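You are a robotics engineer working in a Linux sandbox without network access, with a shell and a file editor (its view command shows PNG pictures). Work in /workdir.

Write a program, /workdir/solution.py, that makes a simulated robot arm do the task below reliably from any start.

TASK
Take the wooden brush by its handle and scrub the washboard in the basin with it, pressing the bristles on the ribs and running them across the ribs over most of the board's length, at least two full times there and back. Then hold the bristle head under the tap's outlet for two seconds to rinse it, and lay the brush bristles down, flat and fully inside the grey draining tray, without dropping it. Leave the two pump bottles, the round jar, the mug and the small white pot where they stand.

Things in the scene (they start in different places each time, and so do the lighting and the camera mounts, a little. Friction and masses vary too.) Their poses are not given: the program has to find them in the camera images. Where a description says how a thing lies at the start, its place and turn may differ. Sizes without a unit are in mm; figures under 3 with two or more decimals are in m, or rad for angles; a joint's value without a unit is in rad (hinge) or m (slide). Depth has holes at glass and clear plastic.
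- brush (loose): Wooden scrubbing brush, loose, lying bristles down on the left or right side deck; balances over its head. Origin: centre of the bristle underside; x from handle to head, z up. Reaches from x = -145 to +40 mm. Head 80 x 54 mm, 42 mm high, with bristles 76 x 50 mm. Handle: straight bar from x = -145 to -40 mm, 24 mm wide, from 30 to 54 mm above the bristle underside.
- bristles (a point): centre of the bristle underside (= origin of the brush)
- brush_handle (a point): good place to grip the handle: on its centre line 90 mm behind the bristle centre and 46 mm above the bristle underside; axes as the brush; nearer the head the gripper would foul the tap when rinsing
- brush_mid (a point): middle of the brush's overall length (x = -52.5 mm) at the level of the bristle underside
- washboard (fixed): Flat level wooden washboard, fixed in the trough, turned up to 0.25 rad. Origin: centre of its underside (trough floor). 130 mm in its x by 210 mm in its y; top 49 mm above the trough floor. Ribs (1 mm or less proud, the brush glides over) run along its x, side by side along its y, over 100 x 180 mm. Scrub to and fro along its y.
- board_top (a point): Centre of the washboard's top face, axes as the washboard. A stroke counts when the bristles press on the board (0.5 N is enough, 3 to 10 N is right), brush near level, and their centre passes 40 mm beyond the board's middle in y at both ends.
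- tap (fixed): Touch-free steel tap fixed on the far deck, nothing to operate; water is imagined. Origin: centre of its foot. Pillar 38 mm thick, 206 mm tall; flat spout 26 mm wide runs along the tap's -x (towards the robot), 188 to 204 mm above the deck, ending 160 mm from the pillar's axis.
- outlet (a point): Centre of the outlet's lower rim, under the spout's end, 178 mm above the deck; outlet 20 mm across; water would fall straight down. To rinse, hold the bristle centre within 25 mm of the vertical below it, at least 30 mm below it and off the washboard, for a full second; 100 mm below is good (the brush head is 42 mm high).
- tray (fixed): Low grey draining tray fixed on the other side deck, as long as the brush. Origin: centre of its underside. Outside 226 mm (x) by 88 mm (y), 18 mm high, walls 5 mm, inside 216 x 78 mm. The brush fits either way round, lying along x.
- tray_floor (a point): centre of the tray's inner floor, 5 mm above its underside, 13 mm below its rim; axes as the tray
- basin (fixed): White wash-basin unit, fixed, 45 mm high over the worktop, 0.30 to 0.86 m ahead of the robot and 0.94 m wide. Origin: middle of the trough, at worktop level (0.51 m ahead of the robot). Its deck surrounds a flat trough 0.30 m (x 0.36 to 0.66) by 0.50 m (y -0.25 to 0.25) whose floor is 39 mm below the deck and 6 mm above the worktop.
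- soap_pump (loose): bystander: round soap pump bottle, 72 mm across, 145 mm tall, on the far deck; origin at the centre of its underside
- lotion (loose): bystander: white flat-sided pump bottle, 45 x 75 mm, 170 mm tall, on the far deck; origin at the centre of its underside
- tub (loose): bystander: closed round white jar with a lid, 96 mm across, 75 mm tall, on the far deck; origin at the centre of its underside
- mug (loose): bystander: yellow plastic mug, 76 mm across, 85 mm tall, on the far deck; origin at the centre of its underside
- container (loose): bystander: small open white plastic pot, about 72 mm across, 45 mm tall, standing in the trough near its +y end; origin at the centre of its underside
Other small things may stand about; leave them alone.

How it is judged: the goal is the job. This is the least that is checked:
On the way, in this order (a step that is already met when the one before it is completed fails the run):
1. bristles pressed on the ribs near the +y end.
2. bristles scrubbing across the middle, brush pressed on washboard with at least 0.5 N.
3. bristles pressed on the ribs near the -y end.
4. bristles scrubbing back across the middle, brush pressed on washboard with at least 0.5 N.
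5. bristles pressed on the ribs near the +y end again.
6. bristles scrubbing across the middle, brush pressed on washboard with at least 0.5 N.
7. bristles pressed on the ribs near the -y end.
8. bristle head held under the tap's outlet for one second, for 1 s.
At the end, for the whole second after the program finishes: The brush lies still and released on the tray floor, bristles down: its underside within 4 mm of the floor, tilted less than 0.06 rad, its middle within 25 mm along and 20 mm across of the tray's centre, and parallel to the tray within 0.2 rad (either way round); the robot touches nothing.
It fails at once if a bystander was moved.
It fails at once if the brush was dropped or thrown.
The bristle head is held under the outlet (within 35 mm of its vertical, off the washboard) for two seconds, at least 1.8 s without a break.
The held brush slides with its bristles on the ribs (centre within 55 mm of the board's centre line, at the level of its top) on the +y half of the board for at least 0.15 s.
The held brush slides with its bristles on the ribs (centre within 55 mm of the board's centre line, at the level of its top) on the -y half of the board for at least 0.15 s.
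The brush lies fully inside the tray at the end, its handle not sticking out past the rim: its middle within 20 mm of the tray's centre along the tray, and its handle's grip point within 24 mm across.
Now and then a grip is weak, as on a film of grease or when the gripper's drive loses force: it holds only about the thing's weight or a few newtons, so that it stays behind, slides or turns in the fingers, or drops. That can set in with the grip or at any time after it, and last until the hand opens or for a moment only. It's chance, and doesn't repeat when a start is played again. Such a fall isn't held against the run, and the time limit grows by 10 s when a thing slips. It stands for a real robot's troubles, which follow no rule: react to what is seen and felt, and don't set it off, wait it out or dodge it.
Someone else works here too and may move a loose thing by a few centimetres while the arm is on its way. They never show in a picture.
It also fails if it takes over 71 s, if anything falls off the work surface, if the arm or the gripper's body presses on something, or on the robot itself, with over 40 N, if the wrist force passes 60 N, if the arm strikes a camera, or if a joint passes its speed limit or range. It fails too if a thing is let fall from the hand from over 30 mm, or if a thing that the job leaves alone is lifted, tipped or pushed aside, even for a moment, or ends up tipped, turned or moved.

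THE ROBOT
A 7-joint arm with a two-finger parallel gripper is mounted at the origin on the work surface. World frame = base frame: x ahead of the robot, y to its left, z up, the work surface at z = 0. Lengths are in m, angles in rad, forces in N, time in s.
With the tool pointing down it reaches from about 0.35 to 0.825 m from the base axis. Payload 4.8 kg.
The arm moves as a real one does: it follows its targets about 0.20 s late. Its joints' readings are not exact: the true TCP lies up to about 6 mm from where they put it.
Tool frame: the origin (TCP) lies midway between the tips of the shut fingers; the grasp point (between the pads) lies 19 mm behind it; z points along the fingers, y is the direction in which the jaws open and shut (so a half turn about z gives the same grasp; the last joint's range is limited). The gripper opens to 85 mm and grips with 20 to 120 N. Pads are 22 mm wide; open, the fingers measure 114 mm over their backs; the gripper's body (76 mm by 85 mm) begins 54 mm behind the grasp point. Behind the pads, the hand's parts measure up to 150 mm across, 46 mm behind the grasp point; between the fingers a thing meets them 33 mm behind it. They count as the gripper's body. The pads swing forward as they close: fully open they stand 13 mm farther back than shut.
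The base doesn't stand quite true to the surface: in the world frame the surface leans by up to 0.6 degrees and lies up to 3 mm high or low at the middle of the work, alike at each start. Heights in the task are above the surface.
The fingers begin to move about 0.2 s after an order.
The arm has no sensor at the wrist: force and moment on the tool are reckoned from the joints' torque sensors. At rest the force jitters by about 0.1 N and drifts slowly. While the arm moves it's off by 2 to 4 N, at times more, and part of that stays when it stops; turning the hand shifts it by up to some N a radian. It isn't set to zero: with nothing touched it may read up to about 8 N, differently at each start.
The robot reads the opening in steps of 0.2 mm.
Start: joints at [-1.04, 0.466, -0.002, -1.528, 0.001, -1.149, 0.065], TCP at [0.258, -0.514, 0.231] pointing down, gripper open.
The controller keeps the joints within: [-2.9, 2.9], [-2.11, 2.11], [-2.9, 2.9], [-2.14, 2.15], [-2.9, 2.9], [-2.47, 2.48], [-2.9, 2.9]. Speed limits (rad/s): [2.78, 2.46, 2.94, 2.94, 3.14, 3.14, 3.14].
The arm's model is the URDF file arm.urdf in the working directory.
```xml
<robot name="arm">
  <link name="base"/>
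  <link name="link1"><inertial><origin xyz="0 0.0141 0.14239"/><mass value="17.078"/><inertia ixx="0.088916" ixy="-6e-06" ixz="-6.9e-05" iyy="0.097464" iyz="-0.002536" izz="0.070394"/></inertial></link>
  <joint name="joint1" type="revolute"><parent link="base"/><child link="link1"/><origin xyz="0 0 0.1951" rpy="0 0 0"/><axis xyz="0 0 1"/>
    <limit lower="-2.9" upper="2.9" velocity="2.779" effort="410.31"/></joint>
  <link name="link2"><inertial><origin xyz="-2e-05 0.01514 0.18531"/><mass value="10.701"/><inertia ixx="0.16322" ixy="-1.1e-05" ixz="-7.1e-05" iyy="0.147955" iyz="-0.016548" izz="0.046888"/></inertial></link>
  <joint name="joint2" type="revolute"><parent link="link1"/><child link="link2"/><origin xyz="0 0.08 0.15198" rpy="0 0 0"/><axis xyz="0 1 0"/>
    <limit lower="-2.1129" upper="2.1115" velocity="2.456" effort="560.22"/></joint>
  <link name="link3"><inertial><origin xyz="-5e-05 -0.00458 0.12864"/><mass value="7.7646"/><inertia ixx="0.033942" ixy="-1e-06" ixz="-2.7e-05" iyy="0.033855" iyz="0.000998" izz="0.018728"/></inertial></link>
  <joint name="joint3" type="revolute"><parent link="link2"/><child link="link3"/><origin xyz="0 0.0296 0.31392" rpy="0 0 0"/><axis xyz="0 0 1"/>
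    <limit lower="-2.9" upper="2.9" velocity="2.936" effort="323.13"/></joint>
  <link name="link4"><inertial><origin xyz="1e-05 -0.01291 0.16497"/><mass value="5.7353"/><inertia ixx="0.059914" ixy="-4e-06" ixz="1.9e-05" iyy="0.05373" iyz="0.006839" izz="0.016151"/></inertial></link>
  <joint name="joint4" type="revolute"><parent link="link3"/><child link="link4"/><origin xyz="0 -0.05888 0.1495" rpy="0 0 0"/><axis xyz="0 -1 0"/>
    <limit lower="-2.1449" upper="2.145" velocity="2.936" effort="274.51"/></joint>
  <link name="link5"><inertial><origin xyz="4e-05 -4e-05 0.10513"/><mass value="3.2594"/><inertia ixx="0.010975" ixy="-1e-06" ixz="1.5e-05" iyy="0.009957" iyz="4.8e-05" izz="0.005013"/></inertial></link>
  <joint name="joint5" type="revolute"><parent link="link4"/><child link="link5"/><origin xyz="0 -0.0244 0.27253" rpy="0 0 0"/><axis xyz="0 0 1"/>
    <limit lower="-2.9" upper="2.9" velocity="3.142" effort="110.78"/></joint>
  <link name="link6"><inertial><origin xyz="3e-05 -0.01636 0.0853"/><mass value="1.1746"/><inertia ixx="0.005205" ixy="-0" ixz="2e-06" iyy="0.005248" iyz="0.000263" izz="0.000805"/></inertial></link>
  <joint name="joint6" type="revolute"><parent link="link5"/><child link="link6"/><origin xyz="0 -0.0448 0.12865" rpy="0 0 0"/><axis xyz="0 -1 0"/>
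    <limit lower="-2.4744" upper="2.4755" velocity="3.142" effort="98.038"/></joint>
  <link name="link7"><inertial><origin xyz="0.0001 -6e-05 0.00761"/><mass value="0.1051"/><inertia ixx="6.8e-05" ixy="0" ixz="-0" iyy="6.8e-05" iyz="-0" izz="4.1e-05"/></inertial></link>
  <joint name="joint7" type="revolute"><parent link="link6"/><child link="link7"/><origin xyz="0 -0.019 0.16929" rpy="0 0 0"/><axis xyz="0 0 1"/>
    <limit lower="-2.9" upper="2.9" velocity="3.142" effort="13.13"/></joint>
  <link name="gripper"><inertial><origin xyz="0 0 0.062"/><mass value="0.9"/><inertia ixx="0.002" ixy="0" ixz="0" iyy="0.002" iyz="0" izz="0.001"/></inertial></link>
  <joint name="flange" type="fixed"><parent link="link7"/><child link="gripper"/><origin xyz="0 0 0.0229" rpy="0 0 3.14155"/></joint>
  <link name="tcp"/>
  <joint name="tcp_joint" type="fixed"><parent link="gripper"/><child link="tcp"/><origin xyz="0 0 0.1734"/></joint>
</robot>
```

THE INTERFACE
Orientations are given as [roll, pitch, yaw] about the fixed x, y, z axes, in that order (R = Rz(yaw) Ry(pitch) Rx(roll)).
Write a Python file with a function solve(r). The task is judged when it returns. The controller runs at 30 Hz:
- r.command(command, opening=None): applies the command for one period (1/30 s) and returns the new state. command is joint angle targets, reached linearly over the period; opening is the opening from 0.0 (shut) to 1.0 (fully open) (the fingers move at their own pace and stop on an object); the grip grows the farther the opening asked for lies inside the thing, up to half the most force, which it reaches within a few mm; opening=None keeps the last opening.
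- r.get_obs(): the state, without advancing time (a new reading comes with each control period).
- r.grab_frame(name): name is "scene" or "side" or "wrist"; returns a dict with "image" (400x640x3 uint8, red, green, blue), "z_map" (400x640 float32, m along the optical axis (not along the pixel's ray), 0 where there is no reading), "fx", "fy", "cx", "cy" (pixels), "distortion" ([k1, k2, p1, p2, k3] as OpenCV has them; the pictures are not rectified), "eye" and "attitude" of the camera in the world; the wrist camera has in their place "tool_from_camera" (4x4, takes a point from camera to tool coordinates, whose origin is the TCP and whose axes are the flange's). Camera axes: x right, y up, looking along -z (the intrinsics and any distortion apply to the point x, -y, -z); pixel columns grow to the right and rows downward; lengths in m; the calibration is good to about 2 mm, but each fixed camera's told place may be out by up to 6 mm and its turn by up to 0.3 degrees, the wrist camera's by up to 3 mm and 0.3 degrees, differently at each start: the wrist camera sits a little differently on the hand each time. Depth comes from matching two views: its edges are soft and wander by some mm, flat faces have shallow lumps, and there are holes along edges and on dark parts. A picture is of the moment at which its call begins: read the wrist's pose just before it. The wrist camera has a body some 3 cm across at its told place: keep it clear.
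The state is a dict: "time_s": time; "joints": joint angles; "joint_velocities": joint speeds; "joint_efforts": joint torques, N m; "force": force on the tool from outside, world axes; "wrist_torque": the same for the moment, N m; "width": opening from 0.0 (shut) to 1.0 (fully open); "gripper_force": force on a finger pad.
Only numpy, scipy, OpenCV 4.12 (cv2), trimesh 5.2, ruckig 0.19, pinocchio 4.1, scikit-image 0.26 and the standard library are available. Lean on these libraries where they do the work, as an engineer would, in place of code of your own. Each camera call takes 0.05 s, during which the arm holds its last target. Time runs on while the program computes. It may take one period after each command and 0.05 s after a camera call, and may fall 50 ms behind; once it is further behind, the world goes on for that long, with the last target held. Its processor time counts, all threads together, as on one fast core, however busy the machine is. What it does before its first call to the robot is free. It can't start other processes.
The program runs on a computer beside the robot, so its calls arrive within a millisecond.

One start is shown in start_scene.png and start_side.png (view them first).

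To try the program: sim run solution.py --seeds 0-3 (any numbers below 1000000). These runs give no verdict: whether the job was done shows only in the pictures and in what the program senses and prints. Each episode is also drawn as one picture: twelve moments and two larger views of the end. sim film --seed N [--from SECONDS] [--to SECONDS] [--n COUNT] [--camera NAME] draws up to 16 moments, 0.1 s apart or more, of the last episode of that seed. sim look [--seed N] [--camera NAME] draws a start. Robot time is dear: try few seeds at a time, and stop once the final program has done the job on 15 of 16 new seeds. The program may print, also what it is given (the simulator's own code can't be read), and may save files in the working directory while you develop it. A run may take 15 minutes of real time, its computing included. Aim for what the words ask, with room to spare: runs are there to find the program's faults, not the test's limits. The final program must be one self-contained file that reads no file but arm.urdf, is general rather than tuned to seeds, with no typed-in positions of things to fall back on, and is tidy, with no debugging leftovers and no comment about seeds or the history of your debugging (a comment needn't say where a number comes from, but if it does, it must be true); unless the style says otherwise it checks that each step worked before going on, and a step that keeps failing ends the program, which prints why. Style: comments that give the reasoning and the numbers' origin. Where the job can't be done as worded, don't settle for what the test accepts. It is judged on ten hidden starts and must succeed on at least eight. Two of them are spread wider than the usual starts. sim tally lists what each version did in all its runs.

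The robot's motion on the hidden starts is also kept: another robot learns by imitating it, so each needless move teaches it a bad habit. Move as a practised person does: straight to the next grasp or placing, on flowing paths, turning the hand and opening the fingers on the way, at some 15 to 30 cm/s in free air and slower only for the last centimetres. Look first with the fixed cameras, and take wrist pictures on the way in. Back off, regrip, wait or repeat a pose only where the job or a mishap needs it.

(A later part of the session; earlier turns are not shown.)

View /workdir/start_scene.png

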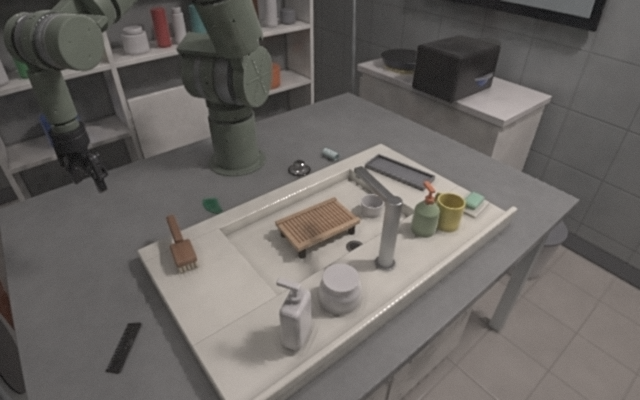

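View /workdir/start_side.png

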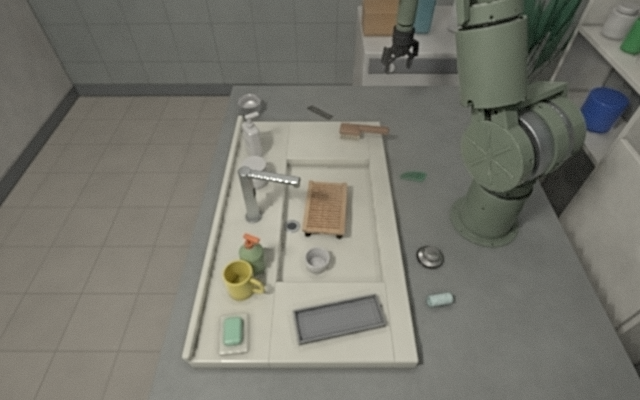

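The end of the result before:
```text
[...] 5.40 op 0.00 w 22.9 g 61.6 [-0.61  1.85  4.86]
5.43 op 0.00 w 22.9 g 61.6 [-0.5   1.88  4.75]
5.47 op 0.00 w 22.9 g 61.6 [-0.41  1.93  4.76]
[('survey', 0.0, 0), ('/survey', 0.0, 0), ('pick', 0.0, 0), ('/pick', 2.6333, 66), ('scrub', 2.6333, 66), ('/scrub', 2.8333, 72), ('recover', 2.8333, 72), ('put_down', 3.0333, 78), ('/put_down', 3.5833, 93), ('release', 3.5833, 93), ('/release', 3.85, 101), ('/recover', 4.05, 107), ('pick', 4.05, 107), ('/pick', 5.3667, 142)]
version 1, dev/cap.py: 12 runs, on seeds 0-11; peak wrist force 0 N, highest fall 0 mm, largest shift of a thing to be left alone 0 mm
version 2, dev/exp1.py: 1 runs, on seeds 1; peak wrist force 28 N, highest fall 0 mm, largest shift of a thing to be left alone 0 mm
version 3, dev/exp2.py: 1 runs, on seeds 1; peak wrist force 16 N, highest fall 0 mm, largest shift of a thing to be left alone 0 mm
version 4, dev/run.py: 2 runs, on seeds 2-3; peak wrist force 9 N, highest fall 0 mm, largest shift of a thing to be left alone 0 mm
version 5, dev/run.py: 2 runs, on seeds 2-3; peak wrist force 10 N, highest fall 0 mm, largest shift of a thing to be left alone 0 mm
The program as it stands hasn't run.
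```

```bash
cd /workdir; PYTHONPATH=dev python - <<'E'
from ed import Ed
with Ed() as e:
    e.rep("ROUND_TRIPS = 2\n",'''# The places along the board's y at which the bristles must be felt pressing, in this order: two
# times there and back. An end counts from 40 mm; 8 mm more cover the error of the board's place.
END_ZONE, MIDDLE_ZONE = 0.048, 0.015
MARKS = [1, 0, -1, 0] * 2 + [1]
''')
    e.rep("self.round_trips, self.rinsed = 0, False","self.marks_passed, self.rinsed = 0, False")
    e.rep("if self.round_trips < ROUND_TRIPS:","if self.marks_passed < len(MARKS):")
    e.between("    def scrub(self):","    # ---- Rinsing",'''    def scrub(self):
        arm = self.arm
        # One elbow swivel serves the whole stroke, so that joint 3 can rest while scrubbing.
        hands = [self.hand_for(self.on_board(y, 0.0)) for y in (STROKE_END, 0.0, -STROKE_END)]
        swivel = min(swivel_needed(np.r_[hand[:3, 3], rpy_of(hand)]) for hand in hands)
        self.take_to(self.on_board(STROKE_END, 0.055), swivel)
        self.carry(until=RAMP)
        self.measure_board(self.check_hold())
        arm.path.add(self.hand_for(self.on_board(STROKE_END, 0.003)), NEAR_SPEED)
        arm.run()

        weigh = arm.scale(apply(self.held, BRUSH_TOE))
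        lowest = arm.path.goal[2] - 0.018       # the gap, the toe's 8 mm of yield, and errors
        # A round trip that a mishap cut short is begun again.
        self.marks_passed = max(self.marks_passed - 1, 0) // 4 * 4
        periods_at_mark = periods_light = 0

        def press(along=0.0):
            """One period of moving along the board, keeping up the force and ticking off marks."""
            nonlocal periods_at_mark, periods_light
            force = weigh()
            pressed = force > 2.5               # clear of the reading's noise
            if pressed and self.marks_passed < len(MARKS):
                y, mark = (inv(self.board) @ arm.hand @ self.held)[1, 3], MARKS[self.marks_passed]
                periods_at_mark += mark * y > END_ZONE if mark else abs(y) < MIDDLE_ZONE
                if periods_at_mark == 3:        # 0.1 s
                    self.marks_passed, periods_at_mark = self.marks_passed + 1, 0
            periods_light = 0 if pressed else periods_light + 1
            if periods_light == round(0.6 / DT) and along:          # too long for a sticking joint
                self.check_hold()
            if arm.path.goal[2] < lowest:
                raise Mishap("the brush gives way instead of pressing")
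            rise = PRESS_GAIN * DT * np.clip(force - np.clip(force, *PRESS_BAND), -7, 7)
            arm.step(along * self.board[:3, 1] + [0, 0, rise], force)

        at_start = self.marks_passed
        for _ in range(round(3.0 / DT)):
            if self.marks_passed == at_start:
                press()
        phases = np.linspace(0, 2 * np.pi, round(2 * STROKE_TIME / DT) + 1)
        for _ in range(4):                      # two round trips, and two to spare
            for along in np.diff(STROKE_END * np.cos(phases)):
                press(along)
            for _ in range(round(LAG / DT)):    # the arm may not yet have reached the last mark
                if self.marks_passed == len(MARKS) - 1:
                    press()
            if self.marks_passed == len(MARKS):
                return
        raise Mishap("the bristles keep losing touch with the board")

    def measure_board(self, view):
        """Correct the board's height from a wrist picture."""
        local = apply(inv(self.board), view.points(4, wood_only=True))
        top = local[(box_distance(local[:, :2], BOARD_SIZE / 2) < -0.02) & (abs(local[:, 2]) < 0.02)]
        if len(top) < 50:
            raise Mishap("the washboard is not where it was seen")
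        self.board = raised(self.board, np.median(top[:, 2]))

''')
s=open('dev/wrap.py').read()
s=s.replace("pick scrub stroke rinse","pick scrub rinse")
i=s.index("    st=[m[2]");k=s.index("    pickle.dump")
s=s[:i]+'''    if len(loads)>30:
        f=np.array(loads);print('felt while stroking: pct',np.percentile(f,[0,5,50,95,100]).round(1),'in 3-10: %.2f'%np.mean((f>3)&(f<10)),'strokes %.1f'%(len(f)*DT/STROKE_TIME))
'''+s[k:]
s=s.replace("    try:j.run()",'''    loads=[];stp=j.arm.step
    def g2(shift=(0,0,0),load=0.):
        if np.hypot(*shift[:2])>0:
            if not loads:R.marks.append(('stroke',now(),len(R.log)))
            loads.append(load);R.marks.append(('/stroke',now(),len(R.log)))
        stp(shift,load)
    j.arm.step=g2
    try:j.run()''')
s=s.replace("o=s.r.command(q,opening);","o=s.r.command(q,opening);s.true=o;o=s.fake(o);").replace("def get_obs(s):return s.r.get_obs()","""def get_obs(s):return s.fake(s.r.get_obs())
    spoof=False
    def fake(s,o):return dict(o,gripper_force=60.) if s.spoof and o['width']>.2 else o""")
s+='''
def fault(phase,delay,force,spoof,dur=99):
    """weak grip from `delay` s into `phase` until the hand opens; force 0 lets the brush go"""
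    st=dict(t0=None,over=False,w=23.6)
    def hook(R,op):
        t=R.job.arm.state['time_s']
        if st['t0'] is None and R.phase and R.phase[0]==phase and t-R.phase[1]>delay:st['t0']=t;print('%.1f FAULT'%t)
        if st['t0'] is None or st['over']:return op
        if op>.3 or t-st['t0']>dur:st['over']=True;R.spoof=False;return op
        R.spoof=spoof
        if force==0:return 30/85
        if t-st['t0']>.3:st['w']+=np.clip(R.true['gripper_force']-force,-3,3)*.004
        return st['w']/85
    return hook
'''
open('dev/wrap.py','w').write(s)
E
cat > dev/f.sh <<'E'
#!/bin/bash
# f.sh seed "fault(...)"
cd /workdir; (cat solution.py dev/wrap.py; echo "HOOK=$2") > dev/fault_$1.py; sim run dev/fault_$1.py --seeds $1 --film
E
chmod +x dev/f.sh; dev/f.sh 4 "fault('scrub',1.0,1.5,True)"; dev/f.sh 5 "fault('rinse',1.5,1.5,True)"
```

```text
seed 4: ran (30.83 s, 0.2 s of it while the program computed)
  peaks (forces smoothed over 0.04 s; joint_speed as a share of its limit): {'wrist_N': 9.73, 'joint_speed': 0.33}
  printed:
    6.1 FAULT
    10.6 s: the brush gives way instead of pressing
    13.7 s: the brush slipped in the fingers
    DONE 29.5
    fixed brush [0.6107 0.3421 0.0447] 0.00 tray [ 0.598  -0.328   0.0459] -0.16 board [ 0.522 -0.014  0.053] outlet [0.6043 0.0292]
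    brush [0.6132 0.3529 0.044 ] [ 0.     -0.      0.0267] lean -0.12
    board z 0.0527
    release: brush in tray frame [-0.1879  0.3551  0.0088]
    brush [0.5236 0.0533 0.0549] [ 0.     -0.      0.0309] lean -0.12
    board z 0.0544
    release: brush in tray frame [ 0.0007 -0.0029 -0.0008]
    tray [ 0.604  -0.3302  0.0457] -0.15  final [ 0.0045 -0.0028 -0.    ] [ 0.     -0.      0.0026] True
    5.6:-0.126 6.7:-0.244 10.8:0.027 13.7:-0.161 13.9:-0.128 14.5:-0.128 14.8:-0.126 21.9:-0.101 22.9:-0.096 23.2:-0.095 23.6:-0.095 23.9:-0.093 24.3:-0.097 24.6:-0.096 25.0:-0.097 26.1:-0.100 27.2:-0.094
    /workdir/data/run_15655683.pkl
    felt while stroking: pct [1.1 4.  7.3 9.3 9.7] in 3-10: 0.99 strokes 4.0
seed 4 drawn, picture: /workdir/pics/film_19_4.png
1 run
seed 5: stopped at 24.87 s: the force at the wrist passed 60 N (24.87 s, 0.17 s of it while the program computed)
  peaks (forces smoothed over 0.04 s; joint_speed as a share of its limit): {'wrist_N': 61.77, 'joint_speed': 0.37}
  printed:
    14.4 FAULT
    15.5 s: the brush slipped in the fingers
    21.2 s: the fingers did not take firm hold of the handle
    24.9 s: the hand bumped into something
seed 5 drawn, picture: /workdir/pics/film_20_5.png
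1 run
```

```bash
cd /workdir; sim film --seed 5 --from 14 --to 25 --n 16 --camera side;sim film --seed 4 --from 6 --to 15 --n 16 --camera scene
```

```text
picture: /workdir/pics/part_0_5.png
picture: /workdir/pics/part_1_4.png
```

View /workdir/pics/part_0_5.png

View /workdir/pics/film_20_5.png

View /workdir/pics/part_1_4.png

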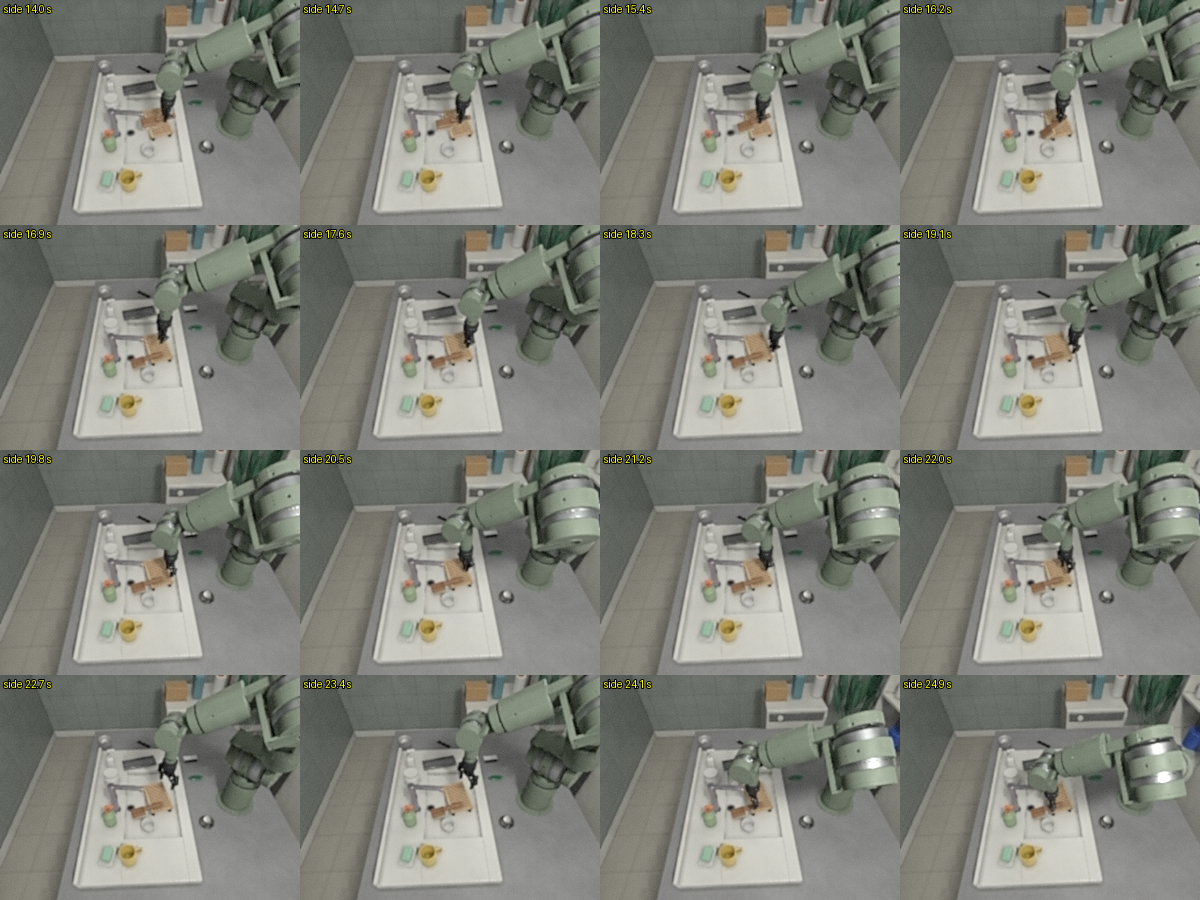

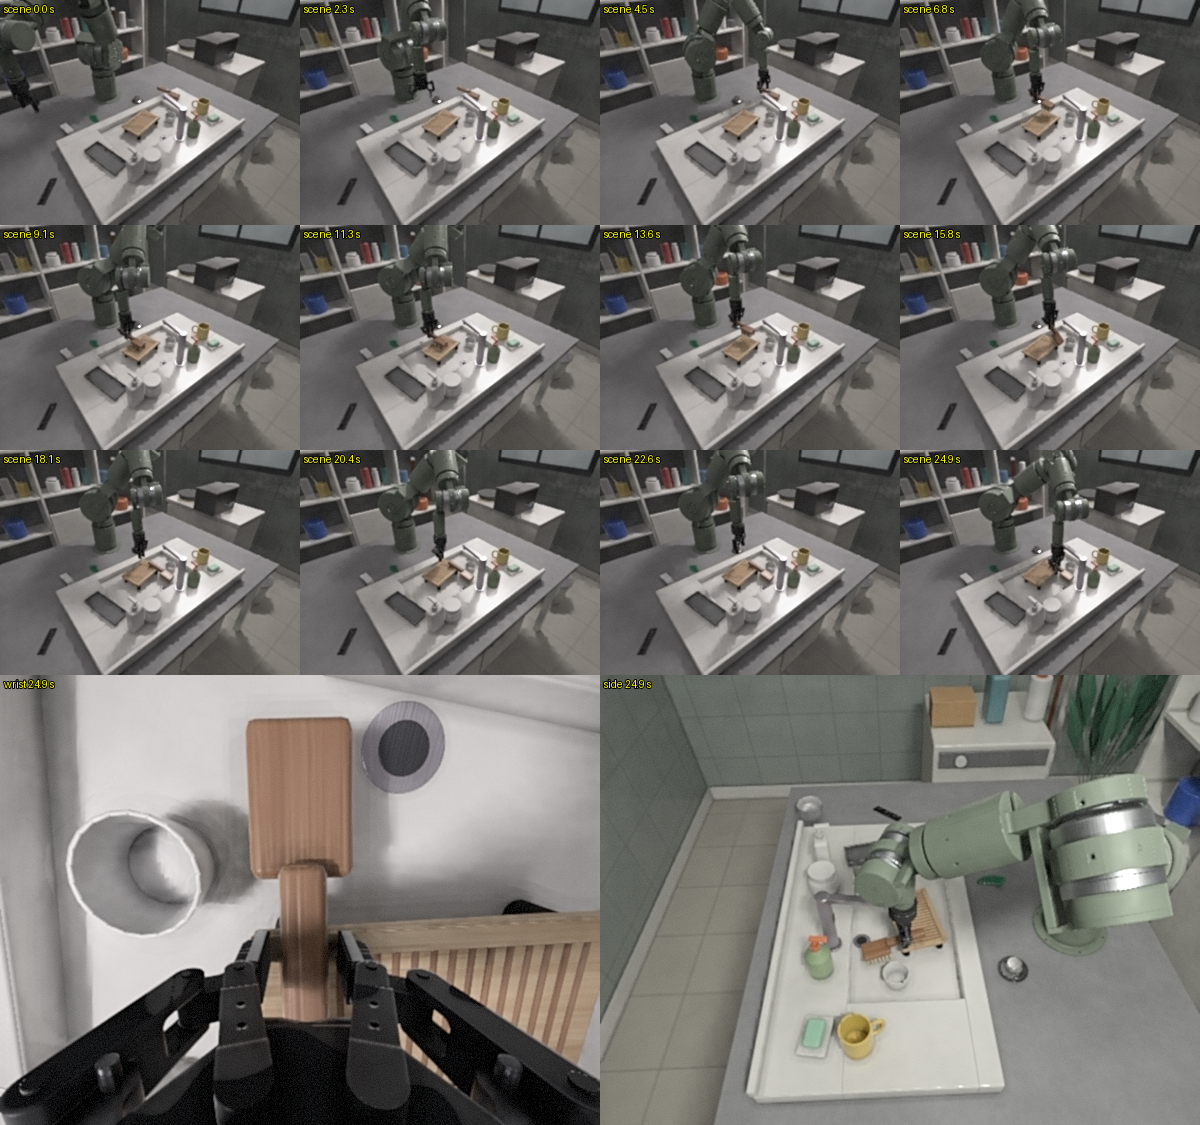

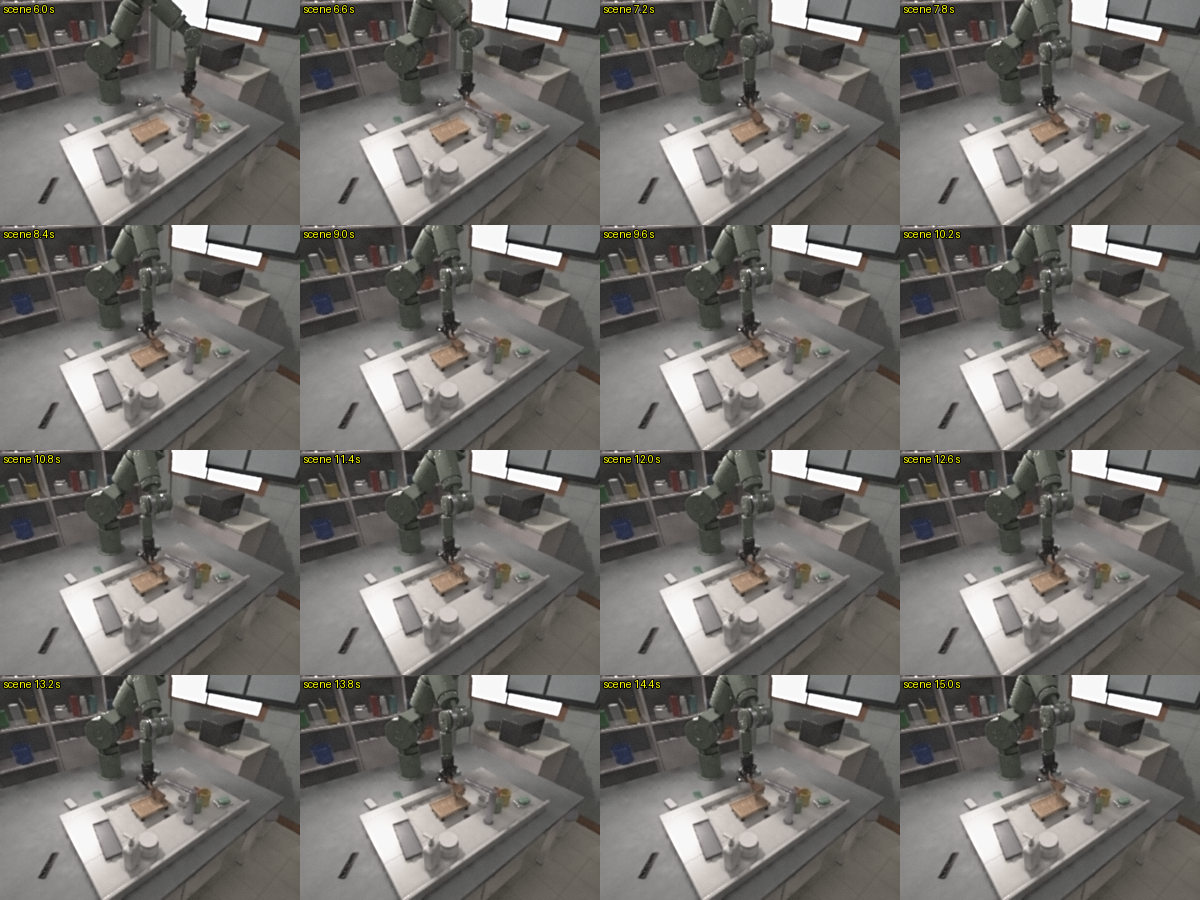

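```bash
cd /workdir; cat > dev/t5.py <<'E'
import sys;sys.path.insert(0,'.')
from solution import *
import pickle,glob,time
np.set_printoptions(precision=4,suppress=True,linewidth=170)
def setup(fn):
    log,fr,M=pickle.load(open(fn,'rb'))
    class Stub:
        def get_obs(s):return fr[0][1]
        def grab_frame(s,n):return fr[n=='side'][2]
    j=Job(Stub());j.survey()
    vs=[(o['time_s'],View(F,j.arm.tool_at(o['joints']).homogeneous@inv(HAND_TO_TOOL))) for n,o,F in fr if n=='wrist']
    return j,vs,log
if __name__=='__main__':
  j,vs,log=setup(sys.argv[1]);ims=[]
  for t,v in vs:
    if float(sys.argv[2])<t<float(sys.argv[3]):
        j.held=inv(j.grip);h=j.see_held(v);print('%.2f'%t,None if h is None else (inv(h)[:3,3],rpy_of(inv(h))))
        im=v.rgb[...,::-1].copy();cv2.putText(im,'%.2f'%t,(5,30),0,1,(0,0,255),2)
        w=apply(inv(v.camera),j.loose_wood(v.points(4,True)))
        if len(w):
            for p in cv2.projectPoints(w,np.zeros(3),np.zeros(3),v.K,v.distortion)[0][:,0]:cv2.circle(im,(int(p[0]),int(p[1])),1,(255,0,0),-1)
        ims.append(cv2.resize(im,None,fx=.75,fy=.75))
  while len(ims)%4:ims.append(ims[0]*0)
  cv2.imwrite('pics/w.png',np.vstack([np.hstack(ims[i:i+4]) for i in range(0,len(ims),4)]))
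E
python dev/t5.py data/run_15655683.pkl 5 15
```

View /workdir/pics/w.png

```text
5.58 (array([-0.0905,  0.0015,  0.045 ]), array([-0.    , -0.1262,  0.    ]))
6.67 (array([-0.09  ,  0.0003,  0.0462]), array([-0.    , -0.2444,  0.    ]))
10.78 (array([-0.0843,  0.0041,  0.0472]), array([0.    , 0.0267, 0.    ]))
11.80 (array([-0.0936,  0.0047,  0.0368]), array([-0.    , -0.1225,  0.    ]))
12.02 (array([-0.0944,  0.0046,  0.0367]), array([-0.    , -0.1236,  0.    ]))
12.60 (array([-0.0918,  0.0041,  0.0436]), array([-0.  , -0.13,  0.  ]))
13.65 (array([-0.0899,  0.0033,  0.0227]), array([-0.    , -0.1612,  0.    ]))
13.90 (array([-0.0908,  0.0005,  0.0458]), array([-0.    , -0.1284,  0.    ]))
14.48 (array([-0.0905,  0.0035,  0.0458]), array([-0.    , -0.1283,  0.    ]))
14.80 (array([-0.0909,  0.0035,  0.046 ]), array([-0.    , -0.1256,  0.    ]))
```

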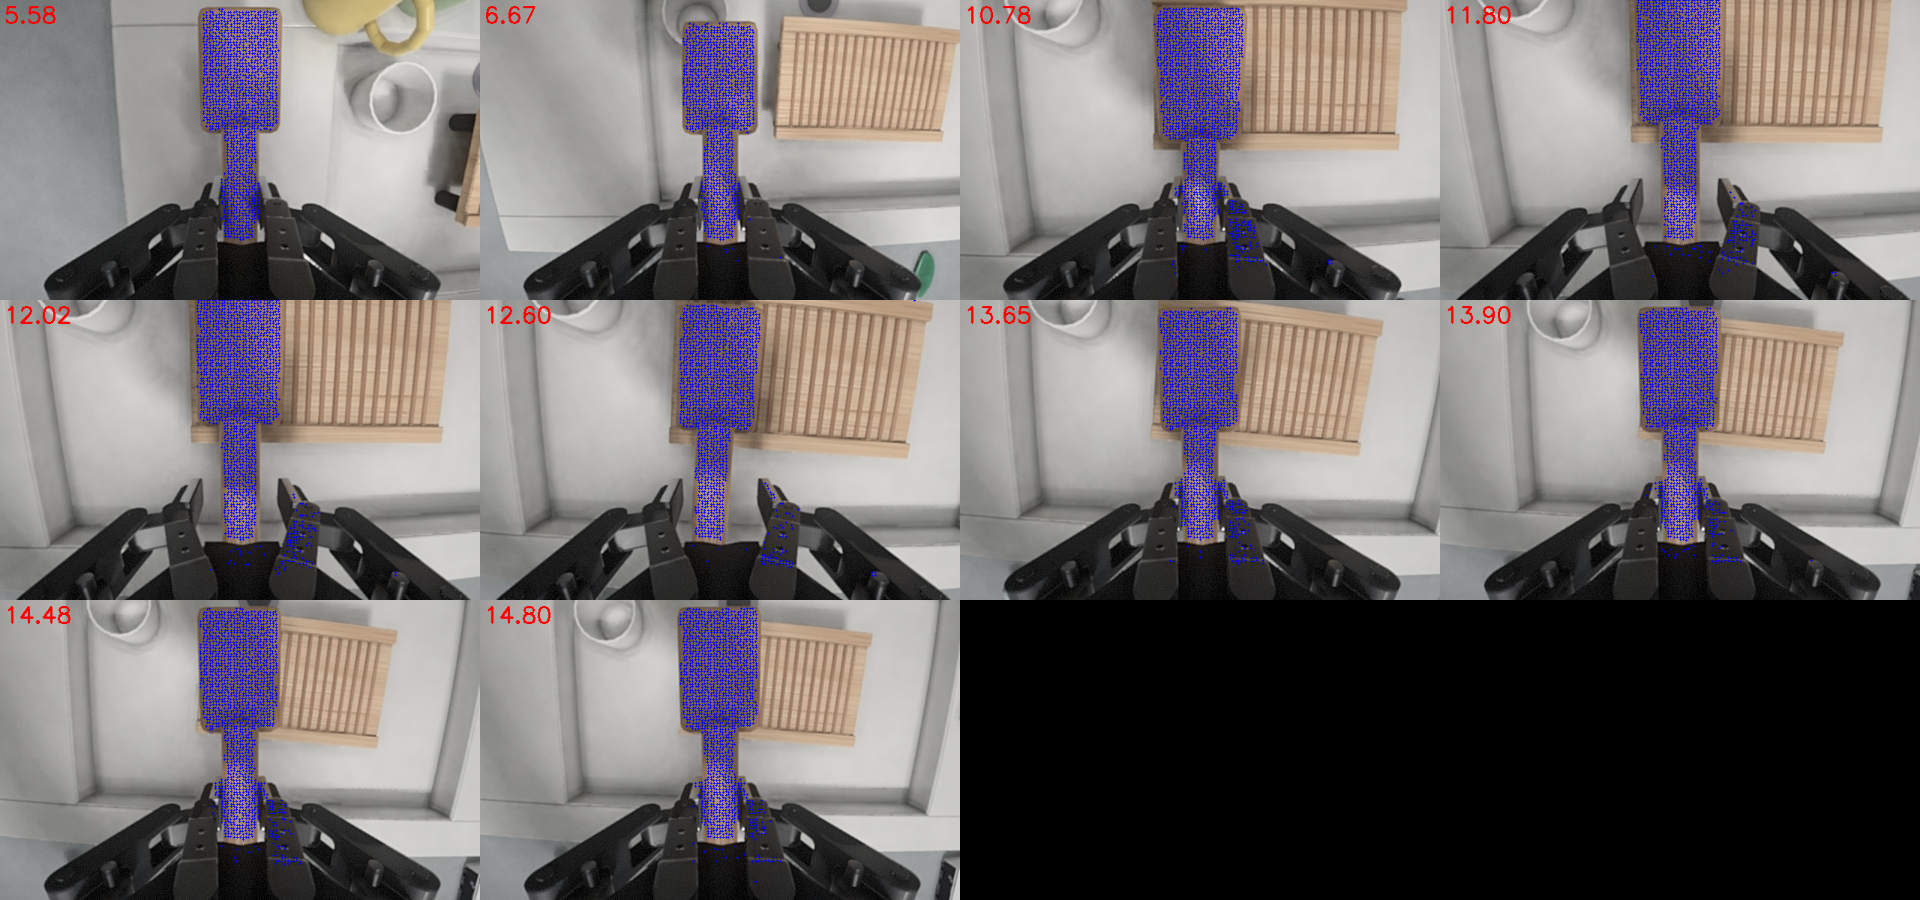

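```bash
cd /workdir; PYTHONPATH=dev python - <<'E'
from ed import Ed
with Ed() as e:
    e.between("# The brush's wood as boxes","# Balls",'''# The brush seen from above, as boxes (centre, half size). The handle's box is drawn down to the
# bristles' level, so that a fit cannot mistake its unseen underside for its top.
BRUSH_BOXES = [(np.array([0.0, 0.0, 0.021]), np.array([0.040, 0.027, 0.021])),
               (np.array([-0.0925, 0.0, 0.027]), np.array([0.0525, 0.012, 0.027]))]
''')
    e.rep('''BOARD_SIZE, BOARD_TOP_H = np.array([0.130, 0.210]), 0.049 - 0.039''','''TROUGH_FLOOR_H = -0.039
BOARD_SIZE, BOARD_TOP_H = np.array([0.130, 0.210]), TROUGH_FLOOR_H + 0.049''')
    e.rep('''        return apply(self.camera, np.c_[rays, np.ones(len(rays))] * depth[keep][:, None])
''','''        points = apply(self.camera, np.c_[rays, np.ones(len(rays))] * depth[keep][:, None])
        if self.hand is None:
            return points
        # Leave out the fingers and the gripper's body: they mirror the wood's colour.
        x, _, z = apply(inv(self.hand), points).T
        return points[(abs(x) > np.where(z > 0.025, 0.05, 0.022)) | (z < -0.024)]
''')
    e.between("    def residuals(values, local):","def largest_cluster",'''    def residuals(values, local):
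        local = apply(inv(shift(values)), local)
        # Flat tops could slide a little within the outline; a weak pull centres them sideways.
        return np.r_[brush_distance(local), 0.1 * local[:, 1], 0.1 * values]

    def shows_both_parts(local):
        """Part of the brush alone, or the side of a fallen one, would fit in many places."""
        head, handle = local[local[:, 0] > -0.04], local[local[:, 0] < -0.045]
        return len(head) > 20 and len(handle) > 8 and np.all(np.ptp(head[:, :2], axis=0) > 0.034)

    best, best_share = None, 0.75
    for guess in guesses:
        fit = least_squares(residuals, np.zeros(len(free)), args=(apply(inv(guess), points),),
                            loss="soft_l1", f_scale=noise, x_scale=0.01, ftol=1e-4, max_nfev=20)
        brush, fitting = guess @ shift(fit.x), abs(fit.fun[:len(points)]) < 2 * noise
        if fitting.mean() > best_share and shows_both_parts(apply(inv(brush), points[fitting])):
            best, best_share = brush, fitting.mean()
        if best_share > 0.93:
            break
    return best


''')
    e.rep("self.loose_wood(view.points(3, wood_only=True))","self.loose_wood(view.points(2, wood_only=True))")
    e.rep('''        if len(wood) < 250:                     # the whole brush gives 700 points from 0.25 m
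            return None
        brush = fit_brush(wood, [expected, *brush_guesses(wood)], range(6), 0.0015)''','''        brush = fit_brush(wood, chain([expected], brush_guesses(wood)), range(6), 0.0015)''')
    e.rep("from collections import deque\n","from collections import deque\nfrom itertools import chain, product\n")
    e.rep("self.loose_wood(view.points(4, wood_only=True)))","self.loose_wood(view.points(2, wood_only=True)))")
    e.rep('''        """Pressing may turn the brush by up to TOE_DOWN; much more than that is a slip."""
        if held is None:
            return False
        grip = inv(held)
        return (abs(rpy_of(grip)[1] - rpy_of(self.grip)[1]) < TOE_DOWN + 0.07
                and np.all(abs(grip[:3, 3] - BRUSH_GRIP) < [0.015, 0.008, 0.008]))
''','''        """A firmly held brush does not droop, though pressing may turn it up by TOE_DOWN."""
        return (held is not None and -TOE_DOWN - 0.06 < self.droop(held) < 0.07
                and np.all(abs(inv(held)[:3, 3] - BRUSH_GRIP) < [0.015, 0.008, 0.008]))

    def droop(self, held):
        return rpy_of(held @ self.grip)[1]
''')
    e.rep("droop = rpy_of(self.grip)[1] - rpy_of(grip)[1]","droop = self.droop(self.held)")
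    e.rep('''    def crowding(self, hands, balls):''','''    def crowding(self, hands, balls, obstacles):''')
    e.rep("for tree, room in self.obstacles:","for tree, room in obstacles:")
    e.rep("self.crowding(np.array(hands), HAND_BALLS).max()","self.crowding(np.array(hands), HAND_BALLS, [self.spout]).max()")
    e.rep("self.crowding(hands, balls),","self.crowding(hands, balls, [self.spout, self.bystanders]),")
    e.rep("self.obstacles = [(cKDTree(apply(tap, spout)), TAP_ROOM), (cKDTree(points), BYSTANDER_ROOM)]","self.spout = cKDTree(apply(tap, spout)), TAP_ROOM\n        self.bystanders = cKDTree(points), BYSTANDER_ROOM")
    e.rep("self.obstacles = []                     # (points as a tree, room to keep from them)","self.spout = self.bystanders = None     # each (points as a tree, room to keep from them)")
    e.rep("def travel(self, hand, swivel=0.0):","def travel(self, hand, speed=TRAVEL_SPEED, swivel=0.0):")
    e.rep("via[3:]), TRAVEL_SPEED, swivel","via[3:]), speed, swivel")
    e.rep("path.add(hand, TRAVEL_SPEED, swivel=swivel)","path.add(hand, speed, swivel=swivel)")
    e.rep("self.travel(self.hand_for(brush), swivel)","self.travel(self.hand_for(brush), swivel=swivel)")
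    e.between("    def grasp_pose(self):","    def take_to(",'''    def ground_under(self, points):
        """The height of the washboard, deck or trough floor under each point, or just beside it."""
        on_board = box_distance(apply(inv(self.board), points)[:, :2], BOARD_SIZE / 2) < 0.008
        in_trough = box_distance(points[:, :2] - [np.mean(TROUGH_X), 0],
                                 np.array([np.ptp(TROUGH_X) / 2, TROUGH_HALF_Y])) < -0.008
        level = self.board[2, 3] - BOARD_TOP_H + (points - self.board[:3, 3])[:, :2] @ self.deck[:2]
        return level + np.where(on_board, BOARD_TOP_H, np.where(in_trough, TROUGH_FLOOR_H, 0.0))

    def grasp_pose(self):
        """The hand on the handle as planned, or as nearly so as a fallen brush allows.

        Its handle may rest on the board or lie under the spout. The fingertips must stay off the
        ground, and the camera off the spout all the way down and up again.
        """
        roll, pitch, yaw = rpy_of(self.brush @ self.grip)
        if abs(roll) > 0.7:
            raise Failure("the brush has fallen over and cannot be taken bristles down")
        # The outline of both fingertips, from shut to NARROW, with their 15 mm thickness.
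        tips = np.array(list(product((-0.011, 0.011), np.linspace(-1, 1, 5) * (NARROW / 2 + 0.015),
                                     [-GRASP_BEHIND_TCP])))
        options = []
        for along, back in product((0.0, 0.025, -0.03), (0.0, 0.2, 0.4, 0.6, 0.8)):
            hand = pose(apply(self.brush, BRUSH_GRIP + [along, 0, 0]),
                        (roll, np.clip(min(pitch, 0.3) - back, -0.6, 0.3), yaw))
            corners = apply(hand, tips)
            lift = max(0.0, (self.ground_under(corners) + 0.004 - corners[:, 2]).max())
            hand = raised(hand, lift)
            column = np.array([raised(hand, dz) for dz in np.arange(0, 0.15, 0.015)])
            crowded = self.crowding(column, HAND_BALLS, [self.spout]).max()
            if not (options or lift or crowded):
                return hand
            # Up to 12 mm higher the pads still cover most of the handle's side.
            options.append((3 * crowded + 3 * max(lift - 0.012, 0) + 0.3 * lift
                            + 0.01 * back + 0.2 * abs(along), hand))
        return min(options, key=lambda option: option[0])[1]

    def pick(self):
        """Close the hand on the handle of the lying brush."""
        arm = self.arm
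        hand = self.grasp_pose()
        if np.linalg.norm((arm.hand - hand)[:2, 3]) > 0.02:         # not already over the handle
            if np.linalg.norm((arm.hand - hand)[:3, 3]) < 0.06:
                arm.path.add(raised(arm.hand, 0.05), NEAR_SPEED)
            # From 70 mm up the fingertips clear the handle while the corner is rounded.
            self.travel(raised(hand, 0.07))
        arm.path.add(hand, NEAR_SPEED)
        # The brush may be moved at any time: look early, from above it, and just before closing.
        seen = False
        for until in (1.3, 0.65, 0.1):
            if arm.path.remaining < until:
                continue
            arm.run(until)
            brush = self.brush_in_wrist_view(arm.look(), self.brush, 0.07)
            seen = brush is not None
            if seen:
                self.brush = brush
                hand = self.grasp_pose()
                if np.linalg.norm(hand[:3, 3] - arm.path.goal[:3]) > 0.003 or until > 0.1:
                    arm.path.add(hand, NEAR_SPEED, ramp=0.25, at_once=True)
        if not seen:
            raise Mishap("the brush is not where it was")
        arm.run(0.1)                            # the fingers take 0.4 s or more to reach the handle
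        arm.opening = 0.0
        self.held = inv(hand) @ self.brush
        for _ in range(round(1.2 / DT)):
            arm.step()
            if arm.grips_firmly():
                arm.step()
                arm.watch_grip = True
                return
        raise Mishap("the fingers did not take firm hold of the handle")

''')
    e.rep('''                if self.held is None:
                    self.pick()
''','''                if self.held is None:
                    self.pick()
                    if not self.sits_well(self.held):
                        raise Mishap("the brush could only be taken askew")
''')
    e.rep('''        """Open to 55 mm: free of the handle, and narrow among the things around."""
''','')
    e.rep("False, 0.055 / FULL_OPENING, None","False, NARROW / FULL_OPENING, None")
    e.rep("MAX_MISHAPS = 4\n","NARROW = 0.052                      # an opening that frees the handle and needs little room\nMAX_MISHAPS = 6                     # more would not fit in the time allowed\n")
    e.between("    def put_down(self):","def solve(r)",'''    def put_down(self):
        """Stand a brush that has turned in the fingers on the nearest flat place."""
        arm = self.arm
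        grip, droop = inv(self.held)[:3, 3], self.droop(self.held)
        here = pose(arm.hand[:3, 3], (0, 0, rpy_of(arm.hand)[2])) @ pose(-grip)     # were it level
        x, y = (inv(self.board) @ here)[:2, 3]
        on_board = self.board @ pose((np.clip(x, -0.025, self.scrub_x),
                                      np.clip(y, -STROKE_END, STROKE_END), 0))
        spot = min([on_board, self.home] + [self.in_tray()] * self.rinsed,
                   key=lambda T: np.linalg.norm((T - here)[:2, 3]))

        def hand_with(angle):
            """The hand, upright as ever, when the brush stands at an angle on its lowest edge."""
            edge = BRUSH_TOE if angle > 0 else -BRUSH_TOE
            return pose(apply(pitched(spot, angle, edge), grip), rpy_of(spot @ self.grip))

        if np.linalg.norm((spot - here)[:2, 3]) > 0.03:
            # High enough for a head that droops further on the way: its toe is 135 mm away.
            above = hand_with(droop)
            above[2, 3] = spot[2, 3] + 0.14
            if above[2, 3] - arm.hand[2, 3] > 0.02:
                arm.path.add(raised(arm.hand, above[2, 3] - arm.hand[2, 3]), NEAR_SPEED)
            self.travel(above, NEAR_SPEED)
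        # Touch with the lowest edge, then swing the handle down about it until the brush is flat.
        for angle in np.linspace(droop, min(droop, 0), 1 + int(max(droop, 0) / 0.3 + 0.9)):
            arm.path.add(hand_with(angle), 0.09, ramp=0.25)
        while arm.path.remaining > 0:
            arm.step()
            if not arm.has_handle() or arm.state["force"][2] - arm.rest_force[2] > 16:
                arm.halt()
        self.held = inv(hand_with(min(droop, 0))) @ spot

    def search(self):
        """Rise and find the brush, by the wrist camera or else by the fixed ones."""
        arm = self.arm
        place = arm.path.goal
        # From 0.17 m over the deck the wrist camera takes in all of the brush and its surroundings.
        above = pose((*place[:2], max(place[2], DECK_Z + 0.17)), (0, min(place[4], 0), place[5]))
        arm.path.add(above, NEAR_SPEED)
        arm.run()
        arm.run_for(LAG)
        brush = self.brush_in_wrist_view(arm.look(), self.brush, 0.3)
        if brush is None:
            brush = self.brush_in_fixed_views(self.fixed_views(), range(6))
        if brush is None:
            raise Mishap("the brush was not found lying upright")
        self.brush = brush


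''')
    e.rep('''        arm.run(0.1)                            # the fingers take''','''        if self.home is None:
            self.home = self.brush
        arm.run(0.1)                            # the fingers take''')
    e.rep("self.brush = self.home = self.brush_in","self.brush = self.brush_in")
s=open('dev/wrap.py').read()
s=s.replace("    except Exception:print(traceback.format_exc())","    except BaseException:print(traceback.format_exc()[-400:])")
s=s.replace("-3,3)*.004","-3,3)*.004-(4 if R.true['gripper_force']==0 and t-st['t0']>.6 and R.log[-8][2]['gripper_force'] and max(R.tg[-8:])==0 else 0)").replace("return st['w']/85","return max(st['w'],0)/85").replace("s.true=o;","s.true=o;s.tg.append(o['gripper_force']);").replace("s.hook=None","s.hook=None;s.tg=[]").replace("and R.log[-8][2]['gripper_force'] ","")
open('dev/wrap.py','w').write(s)
E
cat > dev/t6.py <<'E'
from t5 import *
for fn in sorted(glob.glob('data/run_*.pkl')):
    j,vs,log=setup(fn);T=np.array([l[2]['time_s'] for l in log]);G=[];L=[];tm=[]
    for t,v in vs:
        o=log[min(np.searchsorted(T,t-1e-3),len(T)-1)][2];t0=time.process_time()
        if o['gripper_force']>30:
            j.held=inv(j.grip);h=j.see_held(v);G.append([np.nan]*4 if h is None else [*inv(h)[:3,3],rpy_of(inv(h))[1]])
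        elif not G:
            b=j.brush_in_wrist_view(v,j.brush,.07);L.append(None if b is None else np.r_[b[:3,3],rpy_of(b)]);j.brush=j.brush if b is None else b
        tm.append(time.process_time()-t0)
    G=np.array(G);print(fn,'held mean',G.mean(0),'std',G.std(0),'ms',round(1e3*np.mean(tm)),round(1e3*max(tm)))
    for l in L:print('     ',l)
E
OMP_NUM_THREADS=1 PYTHONPATH=dev python dev/t6.py
```

```text
Traceback (most recent call last):
  File "/workdir/dev/t6.py", line 1, in <module>
    from t5 import *
  File "/workdir/dev/t5.py", line 2, in <module>
    from solution import *
  File "/workdir/solution.py", line 14, in <module>
    import cv2
ModuleNotFoundError: No module named 'cv2'
```

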